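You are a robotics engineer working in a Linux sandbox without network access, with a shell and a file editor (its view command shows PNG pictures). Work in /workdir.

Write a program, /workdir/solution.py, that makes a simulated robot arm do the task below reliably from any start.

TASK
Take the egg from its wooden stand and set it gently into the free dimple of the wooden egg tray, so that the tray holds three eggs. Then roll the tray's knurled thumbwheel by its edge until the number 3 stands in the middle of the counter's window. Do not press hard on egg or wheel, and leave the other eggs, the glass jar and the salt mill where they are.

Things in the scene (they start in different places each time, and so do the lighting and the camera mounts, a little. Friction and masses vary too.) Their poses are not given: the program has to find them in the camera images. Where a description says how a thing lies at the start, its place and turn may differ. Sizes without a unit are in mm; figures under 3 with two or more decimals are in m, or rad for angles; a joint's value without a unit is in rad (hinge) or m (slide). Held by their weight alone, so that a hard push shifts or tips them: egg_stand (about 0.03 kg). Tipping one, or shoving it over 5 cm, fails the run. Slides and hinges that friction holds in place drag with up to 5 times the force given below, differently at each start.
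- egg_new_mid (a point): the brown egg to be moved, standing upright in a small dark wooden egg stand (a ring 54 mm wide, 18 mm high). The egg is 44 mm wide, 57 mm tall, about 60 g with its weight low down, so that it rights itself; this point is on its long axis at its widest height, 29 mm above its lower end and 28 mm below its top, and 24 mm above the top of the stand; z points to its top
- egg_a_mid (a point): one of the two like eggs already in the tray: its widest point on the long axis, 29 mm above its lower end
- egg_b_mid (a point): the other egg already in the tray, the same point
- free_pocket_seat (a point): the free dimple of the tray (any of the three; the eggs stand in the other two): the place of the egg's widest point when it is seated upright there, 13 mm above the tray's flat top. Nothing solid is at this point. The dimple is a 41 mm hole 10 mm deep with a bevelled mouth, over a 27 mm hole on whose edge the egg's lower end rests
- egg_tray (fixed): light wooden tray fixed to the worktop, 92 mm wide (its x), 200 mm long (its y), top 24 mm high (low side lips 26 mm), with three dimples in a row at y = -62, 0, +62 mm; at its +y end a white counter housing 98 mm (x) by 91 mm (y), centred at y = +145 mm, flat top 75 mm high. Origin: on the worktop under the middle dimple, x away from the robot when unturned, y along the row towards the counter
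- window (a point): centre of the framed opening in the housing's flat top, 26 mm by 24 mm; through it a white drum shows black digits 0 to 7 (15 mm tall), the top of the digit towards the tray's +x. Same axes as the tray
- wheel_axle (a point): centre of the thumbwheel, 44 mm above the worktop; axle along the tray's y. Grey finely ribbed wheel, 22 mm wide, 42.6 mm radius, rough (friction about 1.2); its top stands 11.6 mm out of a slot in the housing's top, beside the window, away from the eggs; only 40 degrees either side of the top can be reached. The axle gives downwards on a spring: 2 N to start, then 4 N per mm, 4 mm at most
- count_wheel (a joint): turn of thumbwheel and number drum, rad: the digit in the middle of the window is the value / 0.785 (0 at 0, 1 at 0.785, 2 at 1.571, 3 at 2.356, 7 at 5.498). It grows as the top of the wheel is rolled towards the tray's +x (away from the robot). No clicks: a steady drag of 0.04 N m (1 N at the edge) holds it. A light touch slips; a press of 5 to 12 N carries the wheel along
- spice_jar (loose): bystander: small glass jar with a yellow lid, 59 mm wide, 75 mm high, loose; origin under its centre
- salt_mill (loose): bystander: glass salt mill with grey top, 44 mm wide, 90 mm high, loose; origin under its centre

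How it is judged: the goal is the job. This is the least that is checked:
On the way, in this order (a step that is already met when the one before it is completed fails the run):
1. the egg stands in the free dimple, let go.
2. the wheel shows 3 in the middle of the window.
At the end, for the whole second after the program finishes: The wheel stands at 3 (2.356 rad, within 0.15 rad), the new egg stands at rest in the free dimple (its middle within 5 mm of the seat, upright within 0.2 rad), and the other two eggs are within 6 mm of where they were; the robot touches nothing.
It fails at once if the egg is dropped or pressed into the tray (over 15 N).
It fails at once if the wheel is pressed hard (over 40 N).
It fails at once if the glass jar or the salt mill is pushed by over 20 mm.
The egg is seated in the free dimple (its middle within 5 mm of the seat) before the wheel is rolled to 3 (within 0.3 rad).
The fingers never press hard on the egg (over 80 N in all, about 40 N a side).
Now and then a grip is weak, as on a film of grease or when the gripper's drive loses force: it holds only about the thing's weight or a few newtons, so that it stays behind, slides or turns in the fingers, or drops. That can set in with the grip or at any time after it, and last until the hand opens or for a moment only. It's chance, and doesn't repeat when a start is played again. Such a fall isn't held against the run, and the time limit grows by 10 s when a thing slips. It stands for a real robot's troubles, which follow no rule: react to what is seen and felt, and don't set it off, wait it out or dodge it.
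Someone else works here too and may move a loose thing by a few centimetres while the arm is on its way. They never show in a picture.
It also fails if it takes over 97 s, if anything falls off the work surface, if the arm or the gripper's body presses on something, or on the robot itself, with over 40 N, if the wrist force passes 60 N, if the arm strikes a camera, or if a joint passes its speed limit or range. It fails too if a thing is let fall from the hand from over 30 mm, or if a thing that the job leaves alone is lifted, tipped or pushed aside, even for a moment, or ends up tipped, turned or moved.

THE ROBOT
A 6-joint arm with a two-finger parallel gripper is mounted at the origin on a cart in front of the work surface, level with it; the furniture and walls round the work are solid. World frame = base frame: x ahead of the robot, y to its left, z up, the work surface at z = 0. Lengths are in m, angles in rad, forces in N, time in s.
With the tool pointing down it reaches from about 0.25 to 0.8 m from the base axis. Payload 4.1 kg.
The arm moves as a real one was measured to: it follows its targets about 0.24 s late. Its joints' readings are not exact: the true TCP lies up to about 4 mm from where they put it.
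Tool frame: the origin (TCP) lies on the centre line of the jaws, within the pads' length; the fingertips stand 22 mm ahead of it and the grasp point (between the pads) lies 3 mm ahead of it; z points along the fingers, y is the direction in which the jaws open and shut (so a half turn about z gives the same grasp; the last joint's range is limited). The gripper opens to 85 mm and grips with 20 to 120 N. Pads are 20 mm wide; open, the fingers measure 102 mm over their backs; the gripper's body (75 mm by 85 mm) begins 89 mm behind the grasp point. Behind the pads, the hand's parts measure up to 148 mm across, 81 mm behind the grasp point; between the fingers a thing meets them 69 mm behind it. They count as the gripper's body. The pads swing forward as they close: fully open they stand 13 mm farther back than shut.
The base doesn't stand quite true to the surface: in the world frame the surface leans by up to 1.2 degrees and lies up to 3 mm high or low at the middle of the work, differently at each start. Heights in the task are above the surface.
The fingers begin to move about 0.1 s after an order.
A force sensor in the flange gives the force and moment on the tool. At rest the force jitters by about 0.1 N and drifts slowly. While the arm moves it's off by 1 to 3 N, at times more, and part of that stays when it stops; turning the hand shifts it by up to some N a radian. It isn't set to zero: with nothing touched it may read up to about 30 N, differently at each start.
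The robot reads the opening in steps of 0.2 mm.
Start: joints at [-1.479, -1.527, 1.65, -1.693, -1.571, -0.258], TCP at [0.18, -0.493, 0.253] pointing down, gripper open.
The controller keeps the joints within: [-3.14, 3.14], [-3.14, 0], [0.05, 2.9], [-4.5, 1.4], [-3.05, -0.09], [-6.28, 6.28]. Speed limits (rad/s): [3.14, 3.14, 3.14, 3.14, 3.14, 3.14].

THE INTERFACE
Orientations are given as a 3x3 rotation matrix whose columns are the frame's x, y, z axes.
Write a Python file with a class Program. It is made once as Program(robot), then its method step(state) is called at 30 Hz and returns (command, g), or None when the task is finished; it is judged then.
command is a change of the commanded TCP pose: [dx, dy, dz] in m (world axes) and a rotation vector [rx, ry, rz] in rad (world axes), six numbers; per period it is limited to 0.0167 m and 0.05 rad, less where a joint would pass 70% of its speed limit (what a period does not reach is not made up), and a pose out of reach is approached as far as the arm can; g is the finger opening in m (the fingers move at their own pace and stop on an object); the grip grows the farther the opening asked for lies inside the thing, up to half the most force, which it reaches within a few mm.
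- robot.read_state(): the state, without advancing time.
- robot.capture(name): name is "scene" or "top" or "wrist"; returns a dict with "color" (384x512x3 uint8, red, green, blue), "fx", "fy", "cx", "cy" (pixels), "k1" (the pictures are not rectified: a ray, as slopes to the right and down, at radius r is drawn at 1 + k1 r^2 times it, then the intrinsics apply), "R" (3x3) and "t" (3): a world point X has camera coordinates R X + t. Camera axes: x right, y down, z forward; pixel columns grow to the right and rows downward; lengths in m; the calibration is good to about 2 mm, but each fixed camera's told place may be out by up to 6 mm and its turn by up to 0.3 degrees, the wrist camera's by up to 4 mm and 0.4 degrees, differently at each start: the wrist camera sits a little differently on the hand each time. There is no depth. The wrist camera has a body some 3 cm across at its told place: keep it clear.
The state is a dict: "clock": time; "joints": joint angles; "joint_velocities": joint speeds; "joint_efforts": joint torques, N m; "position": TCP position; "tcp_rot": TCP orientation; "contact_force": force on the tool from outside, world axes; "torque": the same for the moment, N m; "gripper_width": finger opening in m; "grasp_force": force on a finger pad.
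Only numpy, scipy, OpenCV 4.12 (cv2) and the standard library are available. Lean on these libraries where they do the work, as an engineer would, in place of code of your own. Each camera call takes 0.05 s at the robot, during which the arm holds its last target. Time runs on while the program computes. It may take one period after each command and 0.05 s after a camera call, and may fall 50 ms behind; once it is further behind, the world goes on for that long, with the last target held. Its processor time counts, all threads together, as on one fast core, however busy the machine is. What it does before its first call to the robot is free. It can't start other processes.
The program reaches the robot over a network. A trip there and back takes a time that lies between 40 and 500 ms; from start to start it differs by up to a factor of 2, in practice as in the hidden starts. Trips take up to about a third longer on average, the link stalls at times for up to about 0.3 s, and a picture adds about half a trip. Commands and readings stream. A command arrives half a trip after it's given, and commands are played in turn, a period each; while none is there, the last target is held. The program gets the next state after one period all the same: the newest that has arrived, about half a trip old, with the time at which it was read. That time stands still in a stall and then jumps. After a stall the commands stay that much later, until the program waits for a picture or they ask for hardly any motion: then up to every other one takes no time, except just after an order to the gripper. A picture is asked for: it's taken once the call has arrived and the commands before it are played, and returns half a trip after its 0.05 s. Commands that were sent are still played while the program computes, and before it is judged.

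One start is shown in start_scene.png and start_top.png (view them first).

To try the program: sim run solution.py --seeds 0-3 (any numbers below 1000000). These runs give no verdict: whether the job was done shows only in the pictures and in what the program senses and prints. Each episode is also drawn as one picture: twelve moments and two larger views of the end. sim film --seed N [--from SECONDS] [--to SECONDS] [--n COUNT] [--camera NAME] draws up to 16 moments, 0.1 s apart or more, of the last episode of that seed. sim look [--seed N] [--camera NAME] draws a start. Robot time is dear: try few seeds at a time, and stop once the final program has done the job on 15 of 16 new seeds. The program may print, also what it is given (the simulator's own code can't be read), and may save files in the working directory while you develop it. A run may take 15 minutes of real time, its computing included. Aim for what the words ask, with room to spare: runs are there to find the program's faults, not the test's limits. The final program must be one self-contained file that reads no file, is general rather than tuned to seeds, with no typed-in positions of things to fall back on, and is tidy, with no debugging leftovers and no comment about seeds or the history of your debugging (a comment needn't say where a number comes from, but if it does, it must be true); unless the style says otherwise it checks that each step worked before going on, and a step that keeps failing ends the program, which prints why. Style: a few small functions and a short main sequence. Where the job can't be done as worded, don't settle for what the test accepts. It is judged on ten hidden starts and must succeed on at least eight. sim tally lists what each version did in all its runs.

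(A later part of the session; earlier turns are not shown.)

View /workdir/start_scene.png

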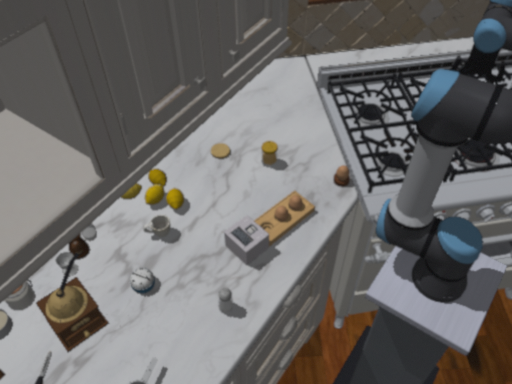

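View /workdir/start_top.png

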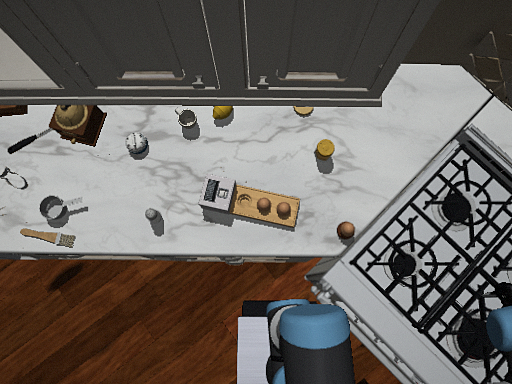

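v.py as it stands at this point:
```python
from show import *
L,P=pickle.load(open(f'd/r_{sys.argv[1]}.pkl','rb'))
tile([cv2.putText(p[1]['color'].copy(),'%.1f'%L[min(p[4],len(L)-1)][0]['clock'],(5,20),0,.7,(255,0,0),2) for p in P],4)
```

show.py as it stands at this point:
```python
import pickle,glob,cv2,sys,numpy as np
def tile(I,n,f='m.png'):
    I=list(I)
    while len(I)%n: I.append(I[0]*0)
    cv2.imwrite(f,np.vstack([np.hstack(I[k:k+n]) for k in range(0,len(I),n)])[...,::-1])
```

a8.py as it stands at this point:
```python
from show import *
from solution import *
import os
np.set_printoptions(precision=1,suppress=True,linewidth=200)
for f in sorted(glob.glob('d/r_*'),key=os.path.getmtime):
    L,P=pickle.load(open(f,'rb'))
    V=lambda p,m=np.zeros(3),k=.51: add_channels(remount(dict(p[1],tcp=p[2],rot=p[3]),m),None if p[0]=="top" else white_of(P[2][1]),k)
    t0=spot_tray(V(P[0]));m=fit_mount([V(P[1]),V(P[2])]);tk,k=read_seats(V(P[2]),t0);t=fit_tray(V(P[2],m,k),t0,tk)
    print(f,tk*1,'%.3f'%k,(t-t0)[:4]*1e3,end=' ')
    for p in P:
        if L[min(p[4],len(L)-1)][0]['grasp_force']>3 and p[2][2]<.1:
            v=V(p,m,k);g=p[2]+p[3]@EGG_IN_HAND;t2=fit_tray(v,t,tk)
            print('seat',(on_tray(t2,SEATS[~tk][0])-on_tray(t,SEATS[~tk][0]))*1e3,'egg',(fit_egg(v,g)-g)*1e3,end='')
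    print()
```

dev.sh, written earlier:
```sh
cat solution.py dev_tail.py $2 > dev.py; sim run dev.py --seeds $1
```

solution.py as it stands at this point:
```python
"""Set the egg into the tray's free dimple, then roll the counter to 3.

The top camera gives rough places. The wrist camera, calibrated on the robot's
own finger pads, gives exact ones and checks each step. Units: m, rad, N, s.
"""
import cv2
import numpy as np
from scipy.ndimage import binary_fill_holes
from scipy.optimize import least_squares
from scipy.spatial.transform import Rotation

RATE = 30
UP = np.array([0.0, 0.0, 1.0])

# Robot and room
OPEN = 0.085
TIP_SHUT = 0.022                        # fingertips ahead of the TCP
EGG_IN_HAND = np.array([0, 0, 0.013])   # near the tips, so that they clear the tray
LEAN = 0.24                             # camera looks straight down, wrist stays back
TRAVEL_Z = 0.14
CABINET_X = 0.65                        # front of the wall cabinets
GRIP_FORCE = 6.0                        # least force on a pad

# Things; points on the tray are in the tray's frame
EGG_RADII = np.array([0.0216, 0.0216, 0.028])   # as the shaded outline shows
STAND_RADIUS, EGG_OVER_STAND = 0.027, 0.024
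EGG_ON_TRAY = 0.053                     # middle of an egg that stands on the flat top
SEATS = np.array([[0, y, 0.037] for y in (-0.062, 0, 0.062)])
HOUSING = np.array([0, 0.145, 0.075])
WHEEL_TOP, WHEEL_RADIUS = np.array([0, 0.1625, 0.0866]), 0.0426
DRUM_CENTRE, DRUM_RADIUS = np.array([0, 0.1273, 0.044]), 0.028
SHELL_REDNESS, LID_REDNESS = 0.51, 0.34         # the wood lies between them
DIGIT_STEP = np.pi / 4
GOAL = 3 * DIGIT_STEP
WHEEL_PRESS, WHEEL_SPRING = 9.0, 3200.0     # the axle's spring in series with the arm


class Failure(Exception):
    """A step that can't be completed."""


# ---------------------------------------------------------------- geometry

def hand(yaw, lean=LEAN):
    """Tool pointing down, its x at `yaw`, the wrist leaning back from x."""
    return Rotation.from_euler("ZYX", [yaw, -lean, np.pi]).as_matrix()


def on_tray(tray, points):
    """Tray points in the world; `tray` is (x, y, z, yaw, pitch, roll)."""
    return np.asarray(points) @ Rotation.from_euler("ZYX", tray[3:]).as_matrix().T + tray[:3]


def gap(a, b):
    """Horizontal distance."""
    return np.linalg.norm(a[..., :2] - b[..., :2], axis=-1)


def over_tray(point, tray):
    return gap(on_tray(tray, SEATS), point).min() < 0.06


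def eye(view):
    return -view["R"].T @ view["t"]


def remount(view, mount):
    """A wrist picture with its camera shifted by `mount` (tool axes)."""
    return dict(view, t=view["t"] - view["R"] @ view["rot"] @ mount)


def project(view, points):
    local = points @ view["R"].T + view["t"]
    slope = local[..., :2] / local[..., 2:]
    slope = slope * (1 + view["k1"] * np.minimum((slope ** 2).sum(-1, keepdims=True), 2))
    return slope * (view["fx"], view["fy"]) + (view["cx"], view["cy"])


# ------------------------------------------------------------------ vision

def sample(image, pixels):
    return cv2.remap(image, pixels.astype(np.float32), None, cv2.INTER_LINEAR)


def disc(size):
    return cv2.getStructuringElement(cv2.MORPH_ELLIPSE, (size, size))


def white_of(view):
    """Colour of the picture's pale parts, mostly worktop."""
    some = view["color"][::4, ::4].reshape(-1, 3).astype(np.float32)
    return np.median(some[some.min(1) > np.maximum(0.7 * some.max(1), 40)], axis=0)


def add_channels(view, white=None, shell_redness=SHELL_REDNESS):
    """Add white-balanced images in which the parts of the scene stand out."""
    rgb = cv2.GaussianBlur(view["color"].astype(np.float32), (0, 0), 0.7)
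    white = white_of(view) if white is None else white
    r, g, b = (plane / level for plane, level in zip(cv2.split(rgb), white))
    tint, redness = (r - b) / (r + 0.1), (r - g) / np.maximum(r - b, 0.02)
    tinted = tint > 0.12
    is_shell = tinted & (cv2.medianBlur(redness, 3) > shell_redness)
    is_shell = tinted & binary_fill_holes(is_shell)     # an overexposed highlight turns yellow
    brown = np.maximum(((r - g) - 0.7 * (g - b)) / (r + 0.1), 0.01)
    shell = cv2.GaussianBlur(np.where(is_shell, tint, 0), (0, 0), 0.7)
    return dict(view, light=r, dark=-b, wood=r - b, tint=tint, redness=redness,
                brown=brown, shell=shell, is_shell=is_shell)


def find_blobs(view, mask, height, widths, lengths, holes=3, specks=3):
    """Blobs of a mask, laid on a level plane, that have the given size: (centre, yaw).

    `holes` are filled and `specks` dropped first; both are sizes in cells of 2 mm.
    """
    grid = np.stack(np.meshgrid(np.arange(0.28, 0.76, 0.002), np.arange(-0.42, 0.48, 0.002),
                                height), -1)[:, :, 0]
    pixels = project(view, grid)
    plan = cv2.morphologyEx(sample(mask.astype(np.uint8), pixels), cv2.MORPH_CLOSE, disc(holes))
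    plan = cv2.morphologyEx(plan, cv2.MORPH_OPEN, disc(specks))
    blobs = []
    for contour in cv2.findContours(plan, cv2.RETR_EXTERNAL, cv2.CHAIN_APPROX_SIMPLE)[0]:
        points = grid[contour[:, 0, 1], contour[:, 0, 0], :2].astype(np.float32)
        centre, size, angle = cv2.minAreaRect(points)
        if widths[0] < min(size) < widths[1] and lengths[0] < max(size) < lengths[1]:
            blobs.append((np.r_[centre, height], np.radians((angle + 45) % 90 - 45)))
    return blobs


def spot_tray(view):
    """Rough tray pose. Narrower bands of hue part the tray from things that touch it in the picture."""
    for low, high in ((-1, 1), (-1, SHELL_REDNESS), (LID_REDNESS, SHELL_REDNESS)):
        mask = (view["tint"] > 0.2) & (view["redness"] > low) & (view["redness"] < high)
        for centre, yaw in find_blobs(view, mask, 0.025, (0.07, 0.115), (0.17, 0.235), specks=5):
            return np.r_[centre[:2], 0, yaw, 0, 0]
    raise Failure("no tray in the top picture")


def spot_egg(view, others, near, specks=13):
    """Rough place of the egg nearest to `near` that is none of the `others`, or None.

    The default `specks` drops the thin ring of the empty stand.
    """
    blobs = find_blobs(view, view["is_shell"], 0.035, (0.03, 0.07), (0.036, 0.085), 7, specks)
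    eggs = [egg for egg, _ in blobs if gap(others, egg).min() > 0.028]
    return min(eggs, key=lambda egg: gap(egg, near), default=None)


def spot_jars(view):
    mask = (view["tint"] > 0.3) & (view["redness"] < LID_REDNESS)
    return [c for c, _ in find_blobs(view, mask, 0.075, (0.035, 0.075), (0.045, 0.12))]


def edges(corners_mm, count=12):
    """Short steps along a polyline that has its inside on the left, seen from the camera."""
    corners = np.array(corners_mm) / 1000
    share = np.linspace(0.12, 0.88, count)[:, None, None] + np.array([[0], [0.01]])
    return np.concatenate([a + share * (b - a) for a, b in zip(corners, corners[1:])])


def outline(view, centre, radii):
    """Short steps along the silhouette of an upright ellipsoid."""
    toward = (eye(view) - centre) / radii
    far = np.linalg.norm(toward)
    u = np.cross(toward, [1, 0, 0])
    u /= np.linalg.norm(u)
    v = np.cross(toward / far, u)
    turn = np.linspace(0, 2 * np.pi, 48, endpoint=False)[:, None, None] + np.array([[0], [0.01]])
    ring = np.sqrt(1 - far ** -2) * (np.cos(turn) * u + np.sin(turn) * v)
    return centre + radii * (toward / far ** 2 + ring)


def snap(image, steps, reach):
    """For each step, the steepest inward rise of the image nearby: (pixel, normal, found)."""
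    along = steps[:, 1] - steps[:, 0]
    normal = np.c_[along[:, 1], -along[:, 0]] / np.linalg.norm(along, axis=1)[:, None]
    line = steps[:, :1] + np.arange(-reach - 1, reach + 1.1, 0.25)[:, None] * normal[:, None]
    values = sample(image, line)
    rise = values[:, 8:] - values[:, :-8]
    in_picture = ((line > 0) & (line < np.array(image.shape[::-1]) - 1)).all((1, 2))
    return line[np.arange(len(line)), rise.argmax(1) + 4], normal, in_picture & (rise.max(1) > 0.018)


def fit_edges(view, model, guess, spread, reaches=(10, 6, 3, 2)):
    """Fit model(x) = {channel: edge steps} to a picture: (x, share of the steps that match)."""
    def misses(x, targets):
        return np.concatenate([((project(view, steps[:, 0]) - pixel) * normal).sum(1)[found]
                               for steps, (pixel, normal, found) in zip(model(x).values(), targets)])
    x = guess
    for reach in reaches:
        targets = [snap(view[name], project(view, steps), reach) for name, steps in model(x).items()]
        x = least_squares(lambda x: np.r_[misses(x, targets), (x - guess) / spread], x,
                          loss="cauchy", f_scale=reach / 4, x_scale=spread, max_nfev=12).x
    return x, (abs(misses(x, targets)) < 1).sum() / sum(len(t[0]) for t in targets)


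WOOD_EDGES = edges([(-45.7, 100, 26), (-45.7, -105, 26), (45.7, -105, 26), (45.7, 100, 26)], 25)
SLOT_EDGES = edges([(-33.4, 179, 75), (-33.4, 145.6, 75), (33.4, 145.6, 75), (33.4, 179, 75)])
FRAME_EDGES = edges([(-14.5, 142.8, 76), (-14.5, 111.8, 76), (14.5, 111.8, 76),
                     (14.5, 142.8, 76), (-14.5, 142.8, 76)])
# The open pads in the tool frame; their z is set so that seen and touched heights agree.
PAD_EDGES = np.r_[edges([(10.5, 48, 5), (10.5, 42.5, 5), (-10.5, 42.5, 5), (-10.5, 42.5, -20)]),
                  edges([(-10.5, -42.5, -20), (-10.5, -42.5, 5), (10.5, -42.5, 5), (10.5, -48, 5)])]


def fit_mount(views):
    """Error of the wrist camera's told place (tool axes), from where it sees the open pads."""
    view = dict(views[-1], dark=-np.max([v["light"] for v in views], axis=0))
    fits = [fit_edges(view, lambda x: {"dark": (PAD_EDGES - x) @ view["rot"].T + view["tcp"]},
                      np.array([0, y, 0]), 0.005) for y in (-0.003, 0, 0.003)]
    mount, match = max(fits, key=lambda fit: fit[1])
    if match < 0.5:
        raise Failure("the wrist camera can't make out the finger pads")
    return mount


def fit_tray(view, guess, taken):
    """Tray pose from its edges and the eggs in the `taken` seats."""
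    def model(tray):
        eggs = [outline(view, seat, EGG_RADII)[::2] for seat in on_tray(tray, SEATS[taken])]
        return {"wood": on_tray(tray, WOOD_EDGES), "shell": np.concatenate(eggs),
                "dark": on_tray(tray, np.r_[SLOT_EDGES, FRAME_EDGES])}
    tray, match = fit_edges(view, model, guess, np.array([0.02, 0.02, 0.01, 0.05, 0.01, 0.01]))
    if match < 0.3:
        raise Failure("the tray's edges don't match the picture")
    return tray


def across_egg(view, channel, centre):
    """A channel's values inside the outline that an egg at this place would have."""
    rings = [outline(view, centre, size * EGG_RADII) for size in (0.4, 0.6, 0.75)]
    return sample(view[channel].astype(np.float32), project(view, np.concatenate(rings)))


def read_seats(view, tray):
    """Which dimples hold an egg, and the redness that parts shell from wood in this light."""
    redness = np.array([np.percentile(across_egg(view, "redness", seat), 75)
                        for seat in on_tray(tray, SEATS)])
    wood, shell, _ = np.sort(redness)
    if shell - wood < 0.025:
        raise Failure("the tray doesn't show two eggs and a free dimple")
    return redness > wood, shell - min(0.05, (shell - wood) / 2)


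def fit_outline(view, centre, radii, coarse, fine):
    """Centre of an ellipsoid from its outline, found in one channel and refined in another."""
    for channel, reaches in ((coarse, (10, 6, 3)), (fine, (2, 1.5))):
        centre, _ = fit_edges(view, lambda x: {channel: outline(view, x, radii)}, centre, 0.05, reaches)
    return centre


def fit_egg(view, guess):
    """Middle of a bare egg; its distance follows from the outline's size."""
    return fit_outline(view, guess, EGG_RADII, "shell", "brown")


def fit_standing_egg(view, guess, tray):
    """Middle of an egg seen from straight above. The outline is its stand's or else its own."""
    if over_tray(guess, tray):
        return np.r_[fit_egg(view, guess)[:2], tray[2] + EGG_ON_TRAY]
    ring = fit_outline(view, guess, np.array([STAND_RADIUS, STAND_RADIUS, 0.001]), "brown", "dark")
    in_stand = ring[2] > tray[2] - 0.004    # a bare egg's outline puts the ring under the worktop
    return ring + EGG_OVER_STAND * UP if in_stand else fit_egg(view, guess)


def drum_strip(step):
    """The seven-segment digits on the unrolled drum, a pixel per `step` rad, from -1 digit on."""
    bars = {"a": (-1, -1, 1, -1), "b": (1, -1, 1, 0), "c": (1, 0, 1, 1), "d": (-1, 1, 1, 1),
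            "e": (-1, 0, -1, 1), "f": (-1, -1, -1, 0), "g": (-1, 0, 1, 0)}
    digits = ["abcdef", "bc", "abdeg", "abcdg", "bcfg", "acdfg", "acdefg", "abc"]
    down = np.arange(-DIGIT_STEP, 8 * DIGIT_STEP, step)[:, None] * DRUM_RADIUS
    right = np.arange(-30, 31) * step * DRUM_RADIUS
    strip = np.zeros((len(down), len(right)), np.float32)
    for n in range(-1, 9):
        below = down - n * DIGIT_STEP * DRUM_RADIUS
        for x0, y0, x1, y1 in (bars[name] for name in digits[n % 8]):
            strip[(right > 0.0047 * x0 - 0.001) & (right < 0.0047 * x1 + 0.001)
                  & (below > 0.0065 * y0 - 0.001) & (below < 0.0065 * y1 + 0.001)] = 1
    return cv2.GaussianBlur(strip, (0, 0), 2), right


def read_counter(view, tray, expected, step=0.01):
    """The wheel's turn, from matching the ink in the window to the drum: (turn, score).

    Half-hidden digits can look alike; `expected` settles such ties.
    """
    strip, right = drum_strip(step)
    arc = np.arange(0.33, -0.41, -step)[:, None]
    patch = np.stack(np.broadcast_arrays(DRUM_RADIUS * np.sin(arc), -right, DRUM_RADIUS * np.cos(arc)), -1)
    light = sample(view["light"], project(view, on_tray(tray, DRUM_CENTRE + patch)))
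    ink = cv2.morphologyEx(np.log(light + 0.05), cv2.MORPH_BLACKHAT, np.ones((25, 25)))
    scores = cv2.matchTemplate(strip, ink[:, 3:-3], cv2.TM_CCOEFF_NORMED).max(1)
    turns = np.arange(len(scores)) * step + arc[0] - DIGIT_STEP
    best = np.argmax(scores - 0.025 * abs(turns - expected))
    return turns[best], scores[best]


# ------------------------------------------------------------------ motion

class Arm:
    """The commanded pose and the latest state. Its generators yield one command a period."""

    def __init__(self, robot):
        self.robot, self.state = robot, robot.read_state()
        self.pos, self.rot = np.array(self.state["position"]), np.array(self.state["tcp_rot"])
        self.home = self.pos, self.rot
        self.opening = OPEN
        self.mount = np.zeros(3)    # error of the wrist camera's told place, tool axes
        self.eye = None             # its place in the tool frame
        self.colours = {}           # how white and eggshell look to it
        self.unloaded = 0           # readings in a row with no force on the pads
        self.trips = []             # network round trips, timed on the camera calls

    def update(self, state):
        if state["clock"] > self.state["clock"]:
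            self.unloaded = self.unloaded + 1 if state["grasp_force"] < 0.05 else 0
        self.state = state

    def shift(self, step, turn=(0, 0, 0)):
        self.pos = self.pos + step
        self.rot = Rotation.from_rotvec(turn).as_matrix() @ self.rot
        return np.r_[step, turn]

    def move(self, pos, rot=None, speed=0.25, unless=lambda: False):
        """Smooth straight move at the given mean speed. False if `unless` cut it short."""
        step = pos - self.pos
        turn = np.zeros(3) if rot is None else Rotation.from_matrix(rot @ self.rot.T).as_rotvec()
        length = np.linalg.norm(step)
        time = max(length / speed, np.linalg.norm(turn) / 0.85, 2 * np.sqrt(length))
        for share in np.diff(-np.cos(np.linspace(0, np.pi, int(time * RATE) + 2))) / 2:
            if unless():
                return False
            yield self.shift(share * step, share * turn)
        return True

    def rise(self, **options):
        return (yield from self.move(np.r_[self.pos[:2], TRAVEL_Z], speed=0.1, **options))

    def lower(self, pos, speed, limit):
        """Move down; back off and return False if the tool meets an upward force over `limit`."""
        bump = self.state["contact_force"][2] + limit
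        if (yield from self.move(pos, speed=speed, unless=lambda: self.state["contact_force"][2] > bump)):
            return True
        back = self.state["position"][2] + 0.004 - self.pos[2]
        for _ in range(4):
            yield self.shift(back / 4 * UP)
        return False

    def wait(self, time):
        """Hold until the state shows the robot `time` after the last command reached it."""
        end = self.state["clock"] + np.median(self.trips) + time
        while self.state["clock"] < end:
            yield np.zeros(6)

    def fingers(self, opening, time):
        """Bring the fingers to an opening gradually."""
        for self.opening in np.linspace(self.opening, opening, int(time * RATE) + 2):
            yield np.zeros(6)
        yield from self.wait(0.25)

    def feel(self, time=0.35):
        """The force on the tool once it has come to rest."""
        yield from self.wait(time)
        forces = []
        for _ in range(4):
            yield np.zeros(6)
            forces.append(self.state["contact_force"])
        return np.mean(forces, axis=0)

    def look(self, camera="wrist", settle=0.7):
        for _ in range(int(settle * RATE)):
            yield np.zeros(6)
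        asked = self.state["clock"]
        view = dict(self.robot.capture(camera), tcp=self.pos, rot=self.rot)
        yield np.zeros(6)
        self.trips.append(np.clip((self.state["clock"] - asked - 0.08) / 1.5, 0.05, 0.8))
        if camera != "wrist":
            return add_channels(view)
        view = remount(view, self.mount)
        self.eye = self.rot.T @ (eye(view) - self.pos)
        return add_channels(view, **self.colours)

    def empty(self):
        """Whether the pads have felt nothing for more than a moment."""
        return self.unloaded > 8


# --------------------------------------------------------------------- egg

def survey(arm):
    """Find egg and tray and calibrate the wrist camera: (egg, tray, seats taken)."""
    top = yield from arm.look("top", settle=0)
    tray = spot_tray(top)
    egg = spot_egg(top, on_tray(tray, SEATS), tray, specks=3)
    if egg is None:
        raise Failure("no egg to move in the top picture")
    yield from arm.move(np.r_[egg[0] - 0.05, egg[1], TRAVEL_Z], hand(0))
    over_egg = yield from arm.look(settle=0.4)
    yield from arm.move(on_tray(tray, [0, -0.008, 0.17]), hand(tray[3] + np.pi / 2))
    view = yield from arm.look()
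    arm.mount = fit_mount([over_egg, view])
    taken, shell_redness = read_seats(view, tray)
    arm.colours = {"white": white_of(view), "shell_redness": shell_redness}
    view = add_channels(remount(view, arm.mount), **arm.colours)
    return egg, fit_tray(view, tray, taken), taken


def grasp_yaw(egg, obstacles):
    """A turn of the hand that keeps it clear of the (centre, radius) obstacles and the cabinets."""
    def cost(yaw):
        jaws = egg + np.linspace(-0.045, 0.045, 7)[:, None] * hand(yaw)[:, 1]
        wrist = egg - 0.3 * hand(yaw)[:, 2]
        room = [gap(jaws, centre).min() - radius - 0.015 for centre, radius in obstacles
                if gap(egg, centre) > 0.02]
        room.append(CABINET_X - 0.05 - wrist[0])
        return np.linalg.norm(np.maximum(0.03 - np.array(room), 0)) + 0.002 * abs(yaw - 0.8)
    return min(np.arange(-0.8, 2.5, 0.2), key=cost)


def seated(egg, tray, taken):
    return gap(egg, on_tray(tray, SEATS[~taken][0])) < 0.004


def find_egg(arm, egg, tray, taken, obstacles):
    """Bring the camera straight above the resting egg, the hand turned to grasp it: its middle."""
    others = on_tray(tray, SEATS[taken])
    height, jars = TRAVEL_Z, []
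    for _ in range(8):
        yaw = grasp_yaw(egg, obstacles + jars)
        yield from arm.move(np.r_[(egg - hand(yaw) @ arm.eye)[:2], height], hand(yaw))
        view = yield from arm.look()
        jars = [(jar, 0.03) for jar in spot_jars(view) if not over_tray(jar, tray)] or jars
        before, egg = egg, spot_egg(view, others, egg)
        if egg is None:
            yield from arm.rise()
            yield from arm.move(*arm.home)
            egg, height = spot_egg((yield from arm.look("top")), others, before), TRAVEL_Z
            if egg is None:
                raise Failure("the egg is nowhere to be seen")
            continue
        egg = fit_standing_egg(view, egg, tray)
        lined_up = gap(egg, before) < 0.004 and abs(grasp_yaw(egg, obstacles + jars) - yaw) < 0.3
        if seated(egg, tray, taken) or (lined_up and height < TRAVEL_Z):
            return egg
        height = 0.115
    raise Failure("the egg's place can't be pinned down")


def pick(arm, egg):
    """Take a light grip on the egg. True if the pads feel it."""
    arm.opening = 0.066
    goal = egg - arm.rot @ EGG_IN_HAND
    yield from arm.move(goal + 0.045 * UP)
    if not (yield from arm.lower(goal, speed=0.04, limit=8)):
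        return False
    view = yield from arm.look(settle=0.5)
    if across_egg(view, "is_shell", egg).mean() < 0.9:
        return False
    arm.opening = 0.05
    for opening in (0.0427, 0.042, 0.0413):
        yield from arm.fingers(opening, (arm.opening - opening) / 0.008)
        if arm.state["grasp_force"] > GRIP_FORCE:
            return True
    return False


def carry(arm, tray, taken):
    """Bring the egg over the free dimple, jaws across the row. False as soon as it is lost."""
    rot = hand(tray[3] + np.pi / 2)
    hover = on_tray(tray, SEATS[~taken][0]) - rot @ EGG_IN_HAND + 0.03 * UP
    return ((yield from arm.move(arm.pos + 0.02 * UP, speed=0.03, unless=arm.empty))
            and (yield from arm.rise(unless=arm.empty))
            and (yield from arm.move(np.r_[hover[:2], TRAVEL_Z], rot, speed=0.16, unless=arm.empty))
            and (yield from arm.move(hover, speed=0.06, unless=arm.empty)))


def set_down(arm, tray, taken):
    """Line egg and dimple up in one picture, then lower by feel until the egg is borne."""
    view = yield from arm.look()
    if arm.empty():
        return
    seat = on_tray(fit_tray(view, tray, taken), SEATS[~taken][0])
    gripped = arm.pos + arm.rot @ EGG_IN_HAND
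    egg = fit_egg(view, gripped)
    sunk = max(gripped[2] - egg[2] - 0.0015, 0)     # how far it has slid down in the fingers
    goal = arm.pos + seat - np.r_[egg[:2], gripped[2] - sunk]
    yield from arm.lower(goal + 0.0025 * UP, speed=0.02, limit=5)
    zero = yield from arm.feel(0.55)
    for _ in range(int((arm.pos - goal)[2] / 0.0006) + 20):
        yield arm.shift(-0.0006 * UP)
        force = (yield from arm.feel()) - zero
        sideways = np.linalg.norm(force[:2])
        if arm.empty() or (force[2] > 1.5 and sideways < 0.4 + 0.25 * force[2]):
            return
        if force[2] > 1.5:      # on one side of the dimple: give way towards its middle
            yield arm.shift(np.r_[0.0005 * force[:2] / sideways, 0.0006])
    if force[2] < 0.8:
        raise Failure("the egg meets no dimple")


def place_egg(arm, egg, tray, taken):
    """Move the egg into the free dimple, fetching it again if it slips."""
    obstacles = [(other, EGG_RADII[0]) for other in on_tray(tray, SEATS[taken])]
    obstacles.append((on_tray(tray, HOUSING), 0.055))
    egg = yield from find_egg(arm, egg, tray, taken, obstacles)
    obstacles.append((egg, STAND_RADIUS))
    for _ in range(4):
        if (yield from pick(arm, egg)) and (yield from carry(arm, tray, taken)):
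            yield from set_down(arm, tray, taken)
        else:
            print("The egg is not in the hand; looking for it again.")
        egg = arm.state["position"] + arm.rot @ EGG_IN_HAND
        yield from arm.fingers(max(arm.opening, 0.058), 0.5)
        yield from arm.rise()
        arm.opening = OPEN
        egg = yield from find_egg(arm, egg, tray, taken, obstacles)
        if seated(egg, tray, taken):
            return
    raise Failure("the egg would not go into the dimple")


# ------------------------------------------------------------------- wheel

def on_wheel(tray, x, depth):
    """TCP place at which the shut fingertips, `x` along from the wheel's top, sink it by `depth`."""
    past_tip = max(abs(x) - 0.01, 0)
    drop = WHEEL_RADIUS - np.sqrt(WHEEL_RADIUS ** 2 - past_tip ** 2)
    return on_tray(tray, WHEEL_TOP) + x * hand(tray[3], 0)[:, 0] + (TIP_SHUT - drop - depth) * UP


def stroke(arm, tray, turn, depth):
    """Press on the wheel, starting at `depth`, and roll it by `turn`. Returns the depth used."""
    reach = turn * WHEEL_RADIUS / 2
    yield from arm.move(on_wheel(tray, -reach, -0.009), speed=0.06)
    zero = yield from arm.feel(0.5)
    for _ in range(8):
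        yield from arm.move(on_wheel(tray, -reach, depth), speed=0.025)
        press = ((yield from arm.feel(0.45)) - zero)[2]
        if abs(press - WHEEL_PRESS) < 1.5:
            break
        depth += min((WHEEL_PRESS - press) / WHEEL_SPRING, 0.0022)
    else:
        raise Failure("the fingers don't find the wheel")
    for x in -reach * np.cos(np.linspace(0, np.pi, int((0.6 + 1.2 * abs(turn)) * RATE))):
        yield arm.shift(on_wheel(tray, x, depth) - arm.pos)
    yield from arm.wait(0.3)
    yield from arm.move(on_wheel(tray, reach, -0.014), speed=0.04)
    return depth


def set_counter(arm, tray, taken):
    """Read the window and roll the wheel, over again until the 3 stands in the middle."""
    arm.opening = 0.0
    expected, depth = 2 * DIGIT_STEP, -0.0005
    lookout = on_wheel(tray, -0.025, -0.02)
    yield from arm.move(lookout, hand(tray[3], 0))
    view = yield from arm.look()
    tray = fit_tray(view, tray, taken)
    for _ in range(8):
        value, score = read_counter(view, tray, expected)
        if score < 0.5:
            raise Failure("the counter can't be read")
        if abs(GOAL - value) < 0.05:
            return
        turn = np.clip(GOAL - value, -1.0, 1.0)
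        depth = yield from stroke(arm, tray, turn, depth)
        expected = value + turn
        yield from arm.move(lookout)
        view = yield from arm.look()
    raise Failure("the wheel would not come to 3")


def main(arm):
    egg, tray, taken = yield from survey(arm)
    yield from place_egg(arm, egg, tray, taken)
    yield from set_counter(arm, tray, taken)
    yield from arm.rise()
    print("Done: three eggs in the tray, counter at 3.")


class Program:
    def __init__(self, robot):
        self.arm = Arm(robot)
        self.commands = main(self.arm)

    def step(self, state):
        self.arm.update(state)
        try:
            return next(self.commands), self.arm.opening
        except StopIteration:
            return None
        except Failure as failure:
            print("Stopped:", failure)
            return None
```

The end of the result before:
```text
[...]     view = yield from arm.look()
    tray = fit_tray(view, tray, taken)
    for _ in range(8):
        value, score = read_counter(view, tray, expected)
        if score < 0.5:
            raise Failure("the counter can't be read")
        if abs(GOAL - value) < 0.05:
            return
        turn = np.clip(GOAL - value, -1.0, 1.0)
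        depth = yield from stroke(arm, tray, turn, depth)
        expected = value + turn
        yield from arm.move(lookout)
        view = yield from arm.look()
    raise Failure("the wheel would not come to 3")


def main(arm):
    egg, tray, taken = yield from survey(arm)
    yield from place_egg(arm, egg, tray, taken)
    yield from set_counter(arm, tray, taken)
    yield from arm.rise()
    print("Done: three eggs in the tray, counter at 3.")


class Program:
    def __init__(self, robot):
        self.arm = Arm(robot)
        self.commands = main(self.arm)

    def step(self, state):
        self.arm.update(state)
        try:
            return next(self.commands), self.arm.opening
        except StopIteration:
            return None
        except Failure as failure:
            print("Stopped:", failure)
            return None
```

```bash
cd /workdir; python3 - <<'E'
s=open('solution.py').read()
def rep(a,b):
    global s
    assert a in s,a
    s=s.replace(a,b)
rep('''        if abs(GOAL - value) < 0.05:
''','''        if abs(GOAL - value) < 0.05:
            print(f"The counter shows 3 (wheel at {value:.2f} rad).")
''')
rep('''        if seated(egg, tray, taken):
''','''        if off_seat(egg, tray, taken) < SEATED:
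            print(f"The egg stands in the dimple ({1000 * off_seat(egg, tray, taken):.1f} mm off centre).")
''')
rep('''def seated(egg, tray, taken):
    return gap(egg, on_tray(tray, SEATS[~taken][0])) < 0.004''','''def off_seat(egg, tray, taken):
    return gap(egg, on_tray(tray, SEATS[~taken][0]))''')
rep('if seated(egg, tray, taken) or','if off_seat(egg, tray, taken) < SEATED or')
rep('HOUSING = np','SEATED = 0.004                          # an egg this near its seat is in the dimple\nHOUSING = np')
rep('''    print("Done: three eggs in the tray, counter at 3.")
''','')
open('solution.py','w').write(s)
E
sim run solution.py --seeds 100-107
```

```text
seed 100: ran (42.83 s, 0.17 s of it while the program computed)
  peaks (forces smoothed over 0.04 s; joint_speed as a share of its limit): {'wrist_N': 9.99, 'joint_speed': 0.51}
  printed:
    The egg stands in the dimple (0.6 mm off centre).
    The counter shows 3 (wheel at 2.36 rad).
seed 101: ran (47.33 s, 0.08 s of it while the program computed)
  peaks (forces smoothed over 0.04 s; joint_speed as a share of its limit): {'wrist_N': 12.33, 'joint_speed': 0.58}
  printed:
    The egg stands in the dimple (1.0 mm off centre).
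    The counter shows 3 (wheel at 2.34 rad).
seed 102: ran (50.12 s, 0.13 s of it while the program computed)
  peaks (forces smoothed over 0.04 s; joint_speed as a share of its limit): {'wrist_N': 11.1, 'joint_speed': 0.6}
  printed:
    The egg stands in the dimple (1.3 mm off centre).
    The counter shows 3 (wheel at 2.38 rad).
seed 103: ran (46.43 s, 0.12 s of it while the program computed)
  peaks (forces smoothed over 0.04 s; joint_speed as a share of its limit): {'wrist_N': 10.89, 'joint_speed': 0.55}
  printed:
    The egg stands in the dimple (0.9 mm off centre).
    The counter shows 3 (wheel at 2.34 rad).
seed 104: ran (63.78 s, 0.16 s of it while the program computed)
  peaks (forces smoothed over 0.04 s; joint_speed as a share of its limit): {'wrist_N': 3.94, 'joint_speed': 0.22}
  printed:
    The egg is not in the hand; looking for it again.
    The egg is not in the hand; looking for it again.
    The egg is not in the hand; looking for it again.
    Stopped: the egg would not go into the dimple
seed 105: ran (49.52 s, 0.12 s of it while the program computed)
  peaks (forces smoothed over 0.04 s; joint_speed as a share of its limit): {'wrist_N': 11.11, 'joint_speed': 0.5}
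  printed:
    The egg stands in the dimple (0.7 mm off centre).
    The counter shows 3 (wheel at 2.33 rad).
seed 106: ran (46.59 s, 0.07 s of it while the program computed)
  peaks (forces smoothed over 0.04 s; joint_speed as a share of its limit): {'wrist_N': 10.87, 'joint_speed': 0.57}
  printed:
    The egg stands in the dimple (1.5 mm off centre).
    The counter shows 3 (wheel at 2.35 rad).
seed 107: ran (48.36 s, 0.15 s of it while the program computed)
  peaks (forces smoothed over 0.04 s; joint_speed as a share of its limit): {'wrist_N': 9.8, 'joint_speed': 0.54}
  printed:
    The egg stands in the dimple (0.4 mm off centre).
    The counter shows 3 (wheel at 2.38 rad).
seed 100 drawn, picture: /workdir/pics/film_24_100.png
seed 101 drawn, picture: /workdir/pics/film_24_101.png
seed 102 drawn, picture: /workdir/pics/film_24_102.png
seed 103 drawn, picture: /workdir/pics/film_24_103.png
seed 104 drawn, picture: /workdir/pics/film_24_104.png
seed 105 drawn, picture: /workdir/pics/film_24_105.png
seed 106 drawn, picture: /workdir/pics/film_24_106.png
seed 107 drawn, picture: /workdir/pics/film_24_107.png
8 run
```

```bash
cd /workdir; sim film --seed 104 --from 9 --to 63 --n 16 --camera wrist; sh dev.sh 104 | tee o.txt; python3 v.py $(grep -o 'r_[0-9]*' o.txt | grep '[0-9]' | head -1 | cut -c3-)
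```

View /workdir/pics/film_24_104.png

View /workdir/m.png

```text
picture: /workdir/pics/part_0_104.png
seed 104: ran (61.97 s, 0.28 s of it while the program computed)
  peaks (forces smoothed over 0.04 s; joint_speed as a share of its limit): {'wrist_N': 3.74, 'joint_speed': 0.22}
  printed:
    d/r_49388.pkl
    5.4 fit_mount [ 0.0031  0.0005 -0.0014] cpu0.03
    5.4 fit_tray [ 0.4992  0.1226  0.0026 -0.202  -0.3075 -0.0454] cpu0.10
    8.3 fit_standing_egg [ 0.5613 -0.2779  0.044 ] cpu0.02
    9.8 fit_standing_egg [ 0.5615 -0.2783  0.0409] cpu0.02
    19.4 fit_tray [ 0.494   0.1235  0.0024 -0.2393  0.0032 -0.0028] cpu0.06
    29.7 fit_standing_egg [0.4799 0.0625 0.0556] cpu0.01
    31.2 fit_standing_egg [0.4797 0.0626 0.0556] cpu0.01
    The egg is not in the hand; looking for it again.
    39.5 fit_standing_egg [0.4799 0.0626 0.0556] cpu0.01
    41.0 fit_standing_egg [0.4798 0.0625 0.0556] cpu0.01
    The egg is not in the hand; looking for it again.
    49.3 fit_standing_egg [0.4799 0.0626 0.0556] cpu0.01
    50.8 fit_standing_egg [0.4797 0.0626 0.0556] cpu0.01
    The egg is not in the hand; looking for it again.
    59.0 fit_standing_egg [0.48   0.0626 0.0556] cpu0.02
    60.5 fit_standing_egg [0.4798 0.0625 0.0556] cpu0.01
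    Stopped: the egg would not go into the dimple
seed 104 drawn, picture: /workdir/pics/film_25_104.png
1 run
```

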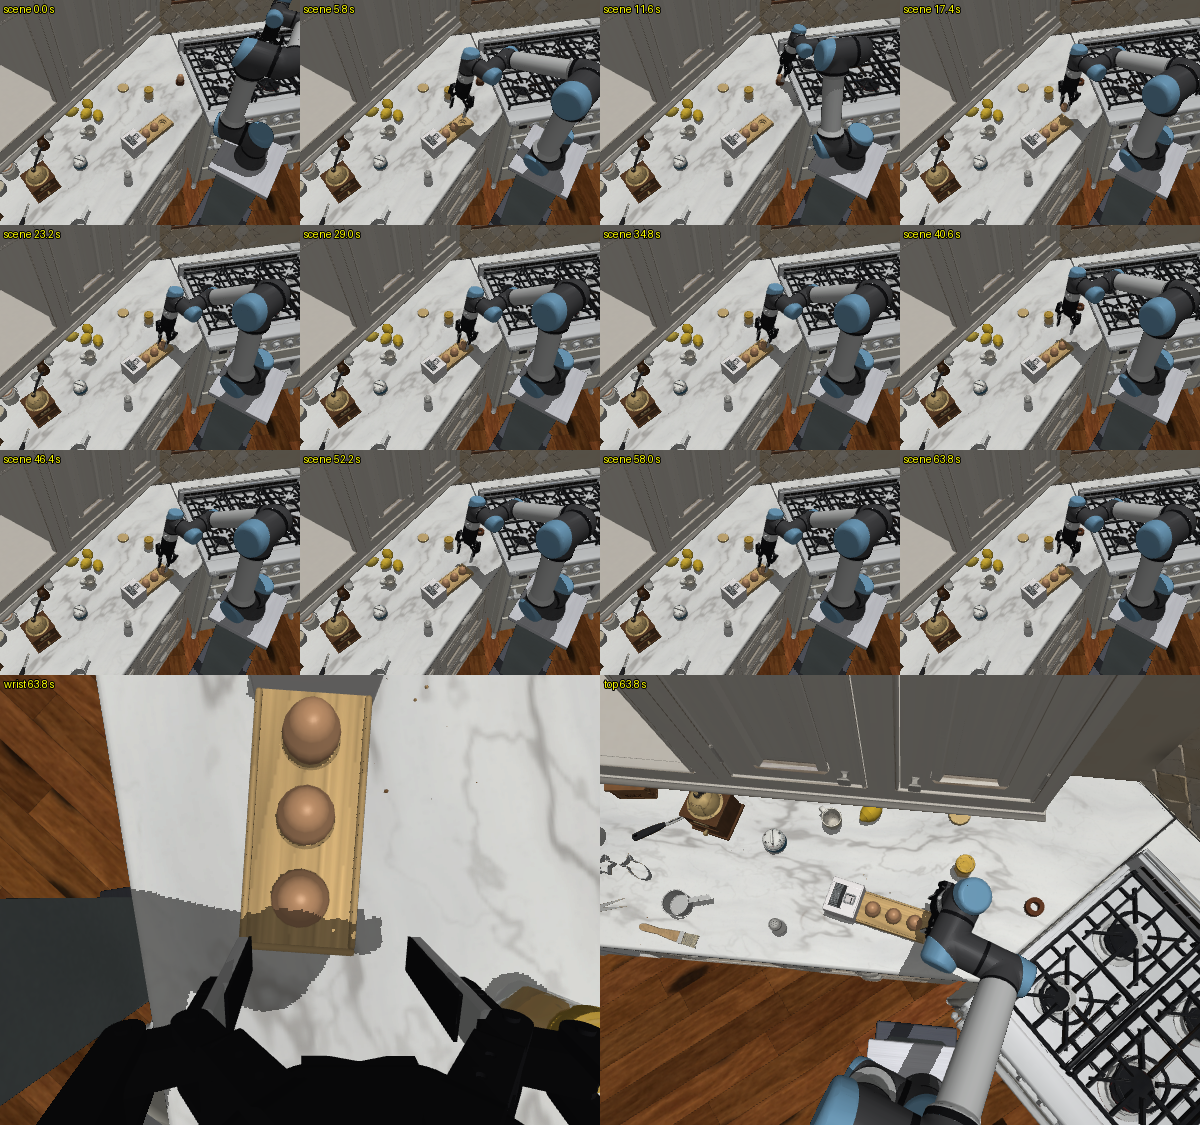

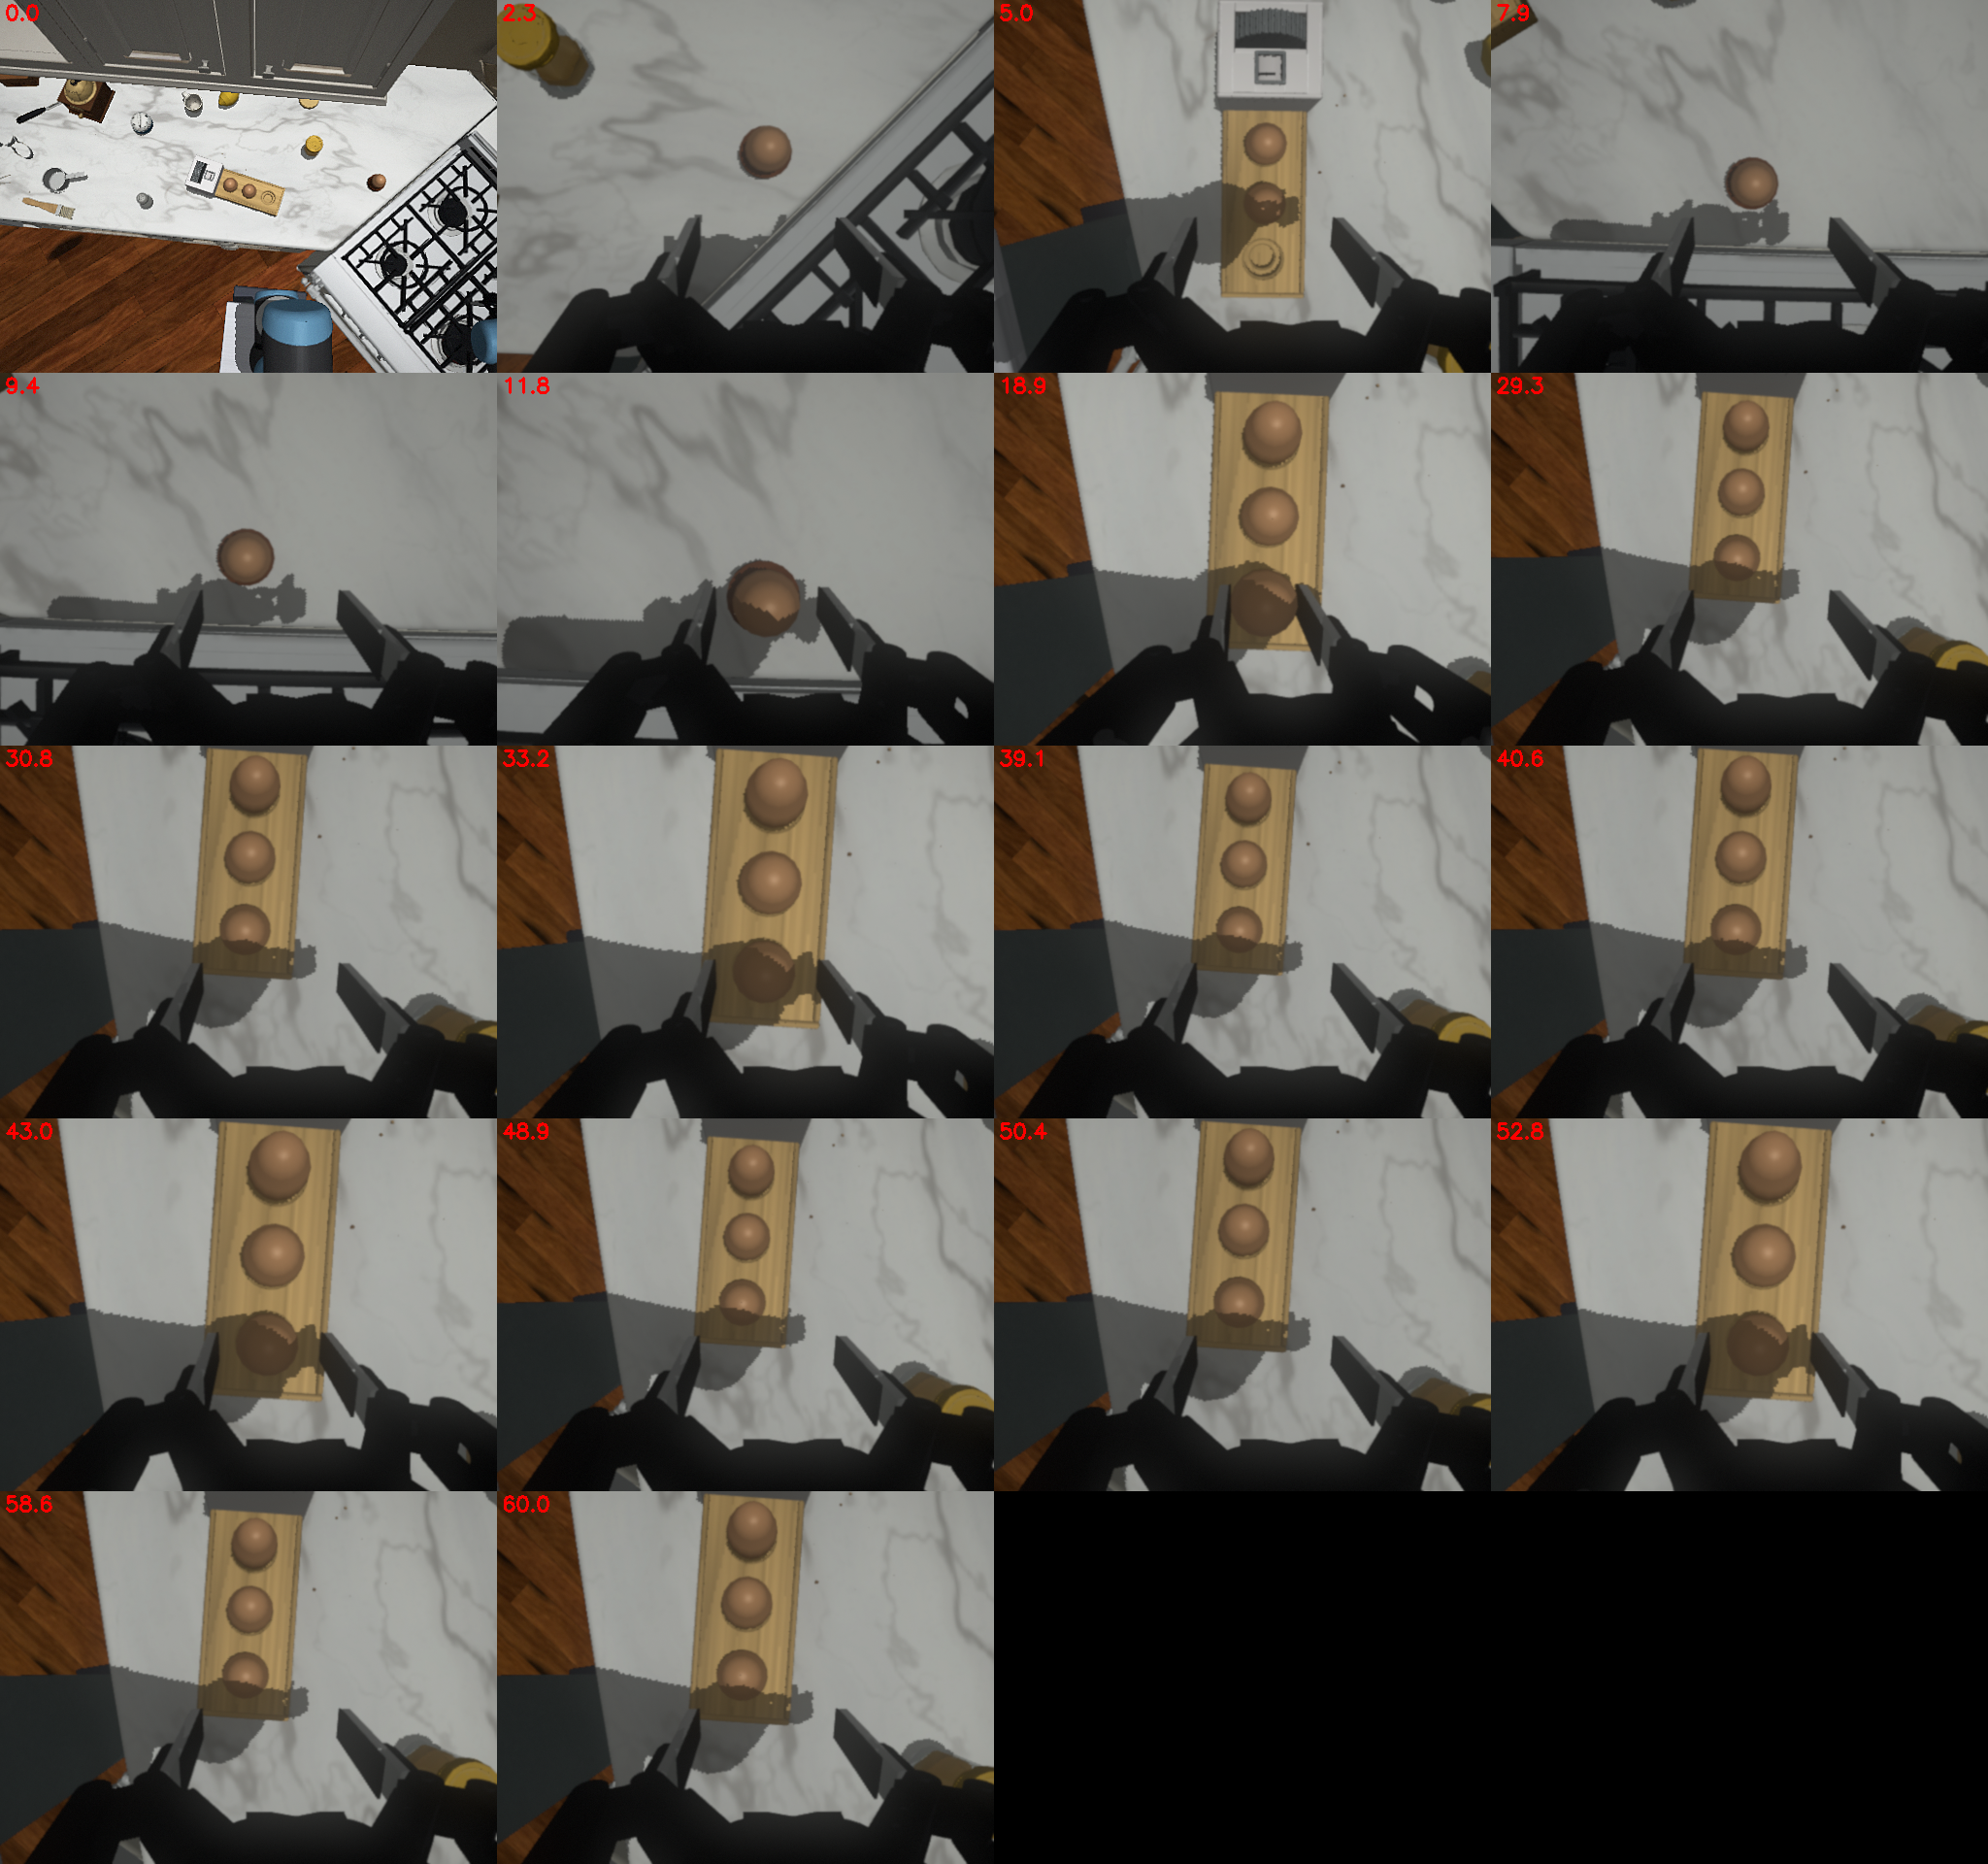

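```bash
cd /workdir; python3 - <<'E'
s=open('solution.py').read()
def rep(a,b):
    global s
    assert a in s,a
    s=s.replace(a,b)
rep('''                          loss="cauchy", f_scale=reach / 4, x_scale=spread, max_nfev=12).x''','''                          bounds=(guess - 3.5 * spread, guess + 3.5 * spread),
                          loss="cauchy", f_scale=reach / 4, x_scale=spread, max_nfev=12).x''')
rep('guess, spread, reaches=(10, 6, 3, 2)):','guess, spread, reaches):')
rep('''(x, share of the steps that match)."""''','''(x, share of the steps that match).

    `spread` is the uncertainty of `guess`; `reaches` are the search ranges in pixels, pass by pass.
    """''')
rep('np.array([0, y, 0]), 0.005)','np.array([0, y, 0]), 0.005, (10, 6, 3, 2))')
rep('''def fit_tray(''','''def fit_board(view, guess):
    """Improve a rough tray pose from the wooden outline alone, which can't be mistaken."""
    spread = np.array([0.02, 0.02, 0.002, 0.05, 0.001, 0.001])
    return fit_edges(view, lambda tray: {"tint": on_tray(tray, WOOD_EDGES)}, guess, spread, (24, 10, 4))[0]


def fit_tray(''')
rep('''    tray, match = fit_edges(view, model, guess, np.array([0.02, 0.02, 0.01, 0.05, 0.01, 0.01]))''','''    spread = np.array([0.02, 0.02, 0.01, 0.05, 0.01, 0.01])
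    tray, match = fit_edges(view, model, guess, spread, (9, 5, 3, 2))''')
rep('''    taken, shell_redness = read_seats(view, tray)
''','''    view = remount(view, arm.mount)
    tray = fit_board(view, tray)
    taken, shell_redness = read_seats(view, tray)
''')
rep('''    view = add_channels(remount(view, arm.mount), **arm.colours)
    return egg, fit_tray(view, tray, taken), taken''','''    return egg, fit_tray(add_channels(view, **arm.colours), tray, taken), taken''')
rep('''        return np.r_[fit_egg(view, guess)[:2], tray[2] + EGG_ON_TRAY]
''','''        egg = fit_egg(view, guess)
        in_dimple = gap(on_tray(tray, SEATS), egg).min() < 0.015
        return np.r_[egg[:2], tray[2] + (SEATS[0, 2] if in_dimple else EGG_ON_TRAY)]
''')
open('solution.py','w').write(s)
E
cat > a8.py <<'E'
from show import *
from solution import *
import solution as S,os,time
np.set_printoptions(precision=1,suppress=True,linewidth=220)
rg=np.random.default_rng(0);fe=S.fit_edges;M=[]
def f2(*a,**k):
    r=fe(*a,**k);M.append(r[1]);return r
S.fit_edges=f2
for f in sorted(glob.glob('d/r_*'),key=os.path.getmtime):
    L,P=pickle.load(open(f,'rb'))
    V=lambda p,m=np.zeros(3),k=.51: add_channels(remount(dict(p[1],tcp=p[2],rot=p[3]),m),None if p[0]=="top" else white_of(P[2][1]),k)
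    t0=spot_tray(V(P[0]));m=fit_mount([V(P[1]),V(P[2])]);mm=max(M[-3:]);v=V(P[2],m)
    def sv(t0):
        t=fit_board(v,t0);tk,k=read_seats(v,t);return fit_tray(V(P[2],m,k),t,tk),tk,k
    t,tk,k=sv(t0);tm=M[-1]
    E=np.array([sv(t*[1,1,0,1,0,0]+rg.uniform(-1,1,6)*[.018,.018,0,.05,0,0])[0]-t for _ in range(8)])
    print(f[4:10],m*1e3,'%.2f %.2f k%.3f'%(mm,tm,k),(t-t0)*1e3,abs(E).max(0)*1e3,end=' ')
    W=[p for p in P if L[min(p[4],len(L)-1)][3]==0]
    if W:
        w=V(W[0],m,k);t2=fit_tray(w,t,tk);wm=M[-1]
        E=np.array([on_tray(fit_tray(w,t+rg.uniform(-1,1,6)*[.002,.002,.002,.005,0,0],tk),WHEEL_TOP)-on_tray(t2,WHEEL_TOP) for _ in range(6)])
        print('| wheel %.2f'%wm,(on_tray(t2,WHEEL_TOP)-on_tray(t,WHEEL_TOP))*1e3,abs(E).max(0)*1e3,['%.2f'%read_counter(V(p,m,k),t2,1.5)[0] for p in W],end='')
    print()
E
python3 a8.py
```

```text
331268 [ 0.9 -0.2 -0.1] 0.69 0.98 k0.500 [  3.6   7.6  -1.1 -14.2 -23.1  -4.4] [0.  0.  0.  0.1 0.4 0.4] | wheel 0.70 [-2.9 -1.  -0.9] [0.1 0.1 0.5] ['1.21', '2.08']
975669 [ 0.9 -2.5 -0.1] 0.83 0.97 k0.496 [ -0.7   1.5   3.  -17.6   1.7   8.9] [0.  0.  0.1 0.1 0.3 0.9] | wheel 0.70 [-3.6 -0.4 -1.2] [0.  0.  0.2] ['0.88', '1.92', '2.35']
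495730 [ 1.9  1.6 -2. ] 0.85 0.95 k0.511 [  0.3  -3.6   1.6 -18.3  -7.4  20. ] [0.  0.  0.  0.4 0.8 0.4] | wheel 0.69 [-3.4  0.1 -0.6] [0.1 0.  0.2] ['1.10', '2.13', '2.36']
438961 [ 1.1 -0.4 -0.4] 0.83 1.00 k0.507 [  4.1   8.7   2.3 -23.8 -11.3 -19.7] [0.  0.  0.  0.5 1.  0.7] | wheel 0.74 [-3.7 -0.1 -0.6] [0.  0.  0.2] ['0.94', '1.98', '2.35']
838414 [-0.3 -0.5 -0.3] 0.83 0.93 k0.506 [ -1.4  -3.    3.9 -11.9   6.   -3.7] [0.  0.  0.1 0.2 0.5 0.5] | wheel 0.70 [-3.8  0.2 -2.7] [0.1 0.  0.8] ['0.83', '1.84', '2.34']
892779 [ 1.9 -0.7  2. ] 0.57 0.90 k0.507 [  1.5   6.4   1.7 -12.3  -8.7  -5.5] [0.  0.  0.  0.1 0.3 0.4] | wheel 0.65 [-4.1  0.1  0.6] [0.  0.1 0.3] ['1.16', '2.18', '2.35']
617779 [ 2.4 -0.6 -2.8] 0.83 0.94 k0.509 [ 4.9  6.5  0.1 -4.4  0.5  1.9] [0.  0.  0.1 0.7 2.1 0.8] | wheel 0.64 [-2.2 -1.3 -1.4] [0.  0.  0.1] ['1.15', '2.19', '2.36']
136690 [-2.1  2.9 -2.8] 0.83 0.73 k0.489 [ 9.2 -4.8  2.4 -7.2 -0.4 30.4] [0.  0.  0.1 0.2 0.3 0.9] 
196601 [ 2.6  2.4 -1.5] 0.83 1.00 k0.552 [  8.9   4.5   3.8 -12.2  10.   -3.2] [0.  0.  0.1 0.2 0.8 0.7] | wheel 0.76 [-2.7  0.3 -0.7] [0.1 0.  0.3] ['1.05', '2.09', '2.36']
746657 [-2.1  2.9 -2.8] 0.83 0.79 k0.492 [ 9.3 -5.4  3.3 -8.2 -8.7 27.7] [0.  0.  0.  0.2 0.7 0.4] 
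741648 [ 2.   1.  -0.6] 0.83 0.84 k0.532 [  3.8   5.    1.7 -15.9   2.4   1.2] [0.  0.  0.  0.1 0.3 0.5] | wheel 0.66 [-4.4 -0.7  0.5] [0.  0.  0.2] ['0.67', '1.70', '2.34']
530449 [-2.1  2.9 -2.8] 0.83 0.79 k0.492 [ 9.3 -5.4  3.3 -8.2 -8.7 27.7] [0.  0.  0.  0.5 1.3 0.3] | wheel 0.67 [-2.3  0.2 -1.3] [0.1 0.  0.1] ['1.17', '2.21', '2.36']
49388. [ 3.2  0.5 -1.6] 0.71 0.96 k0.486 [ 11.6   2.3   3.  -10.6   4.9  13.8] [0.  0.  0.  0.3 0.5 0.5]
```

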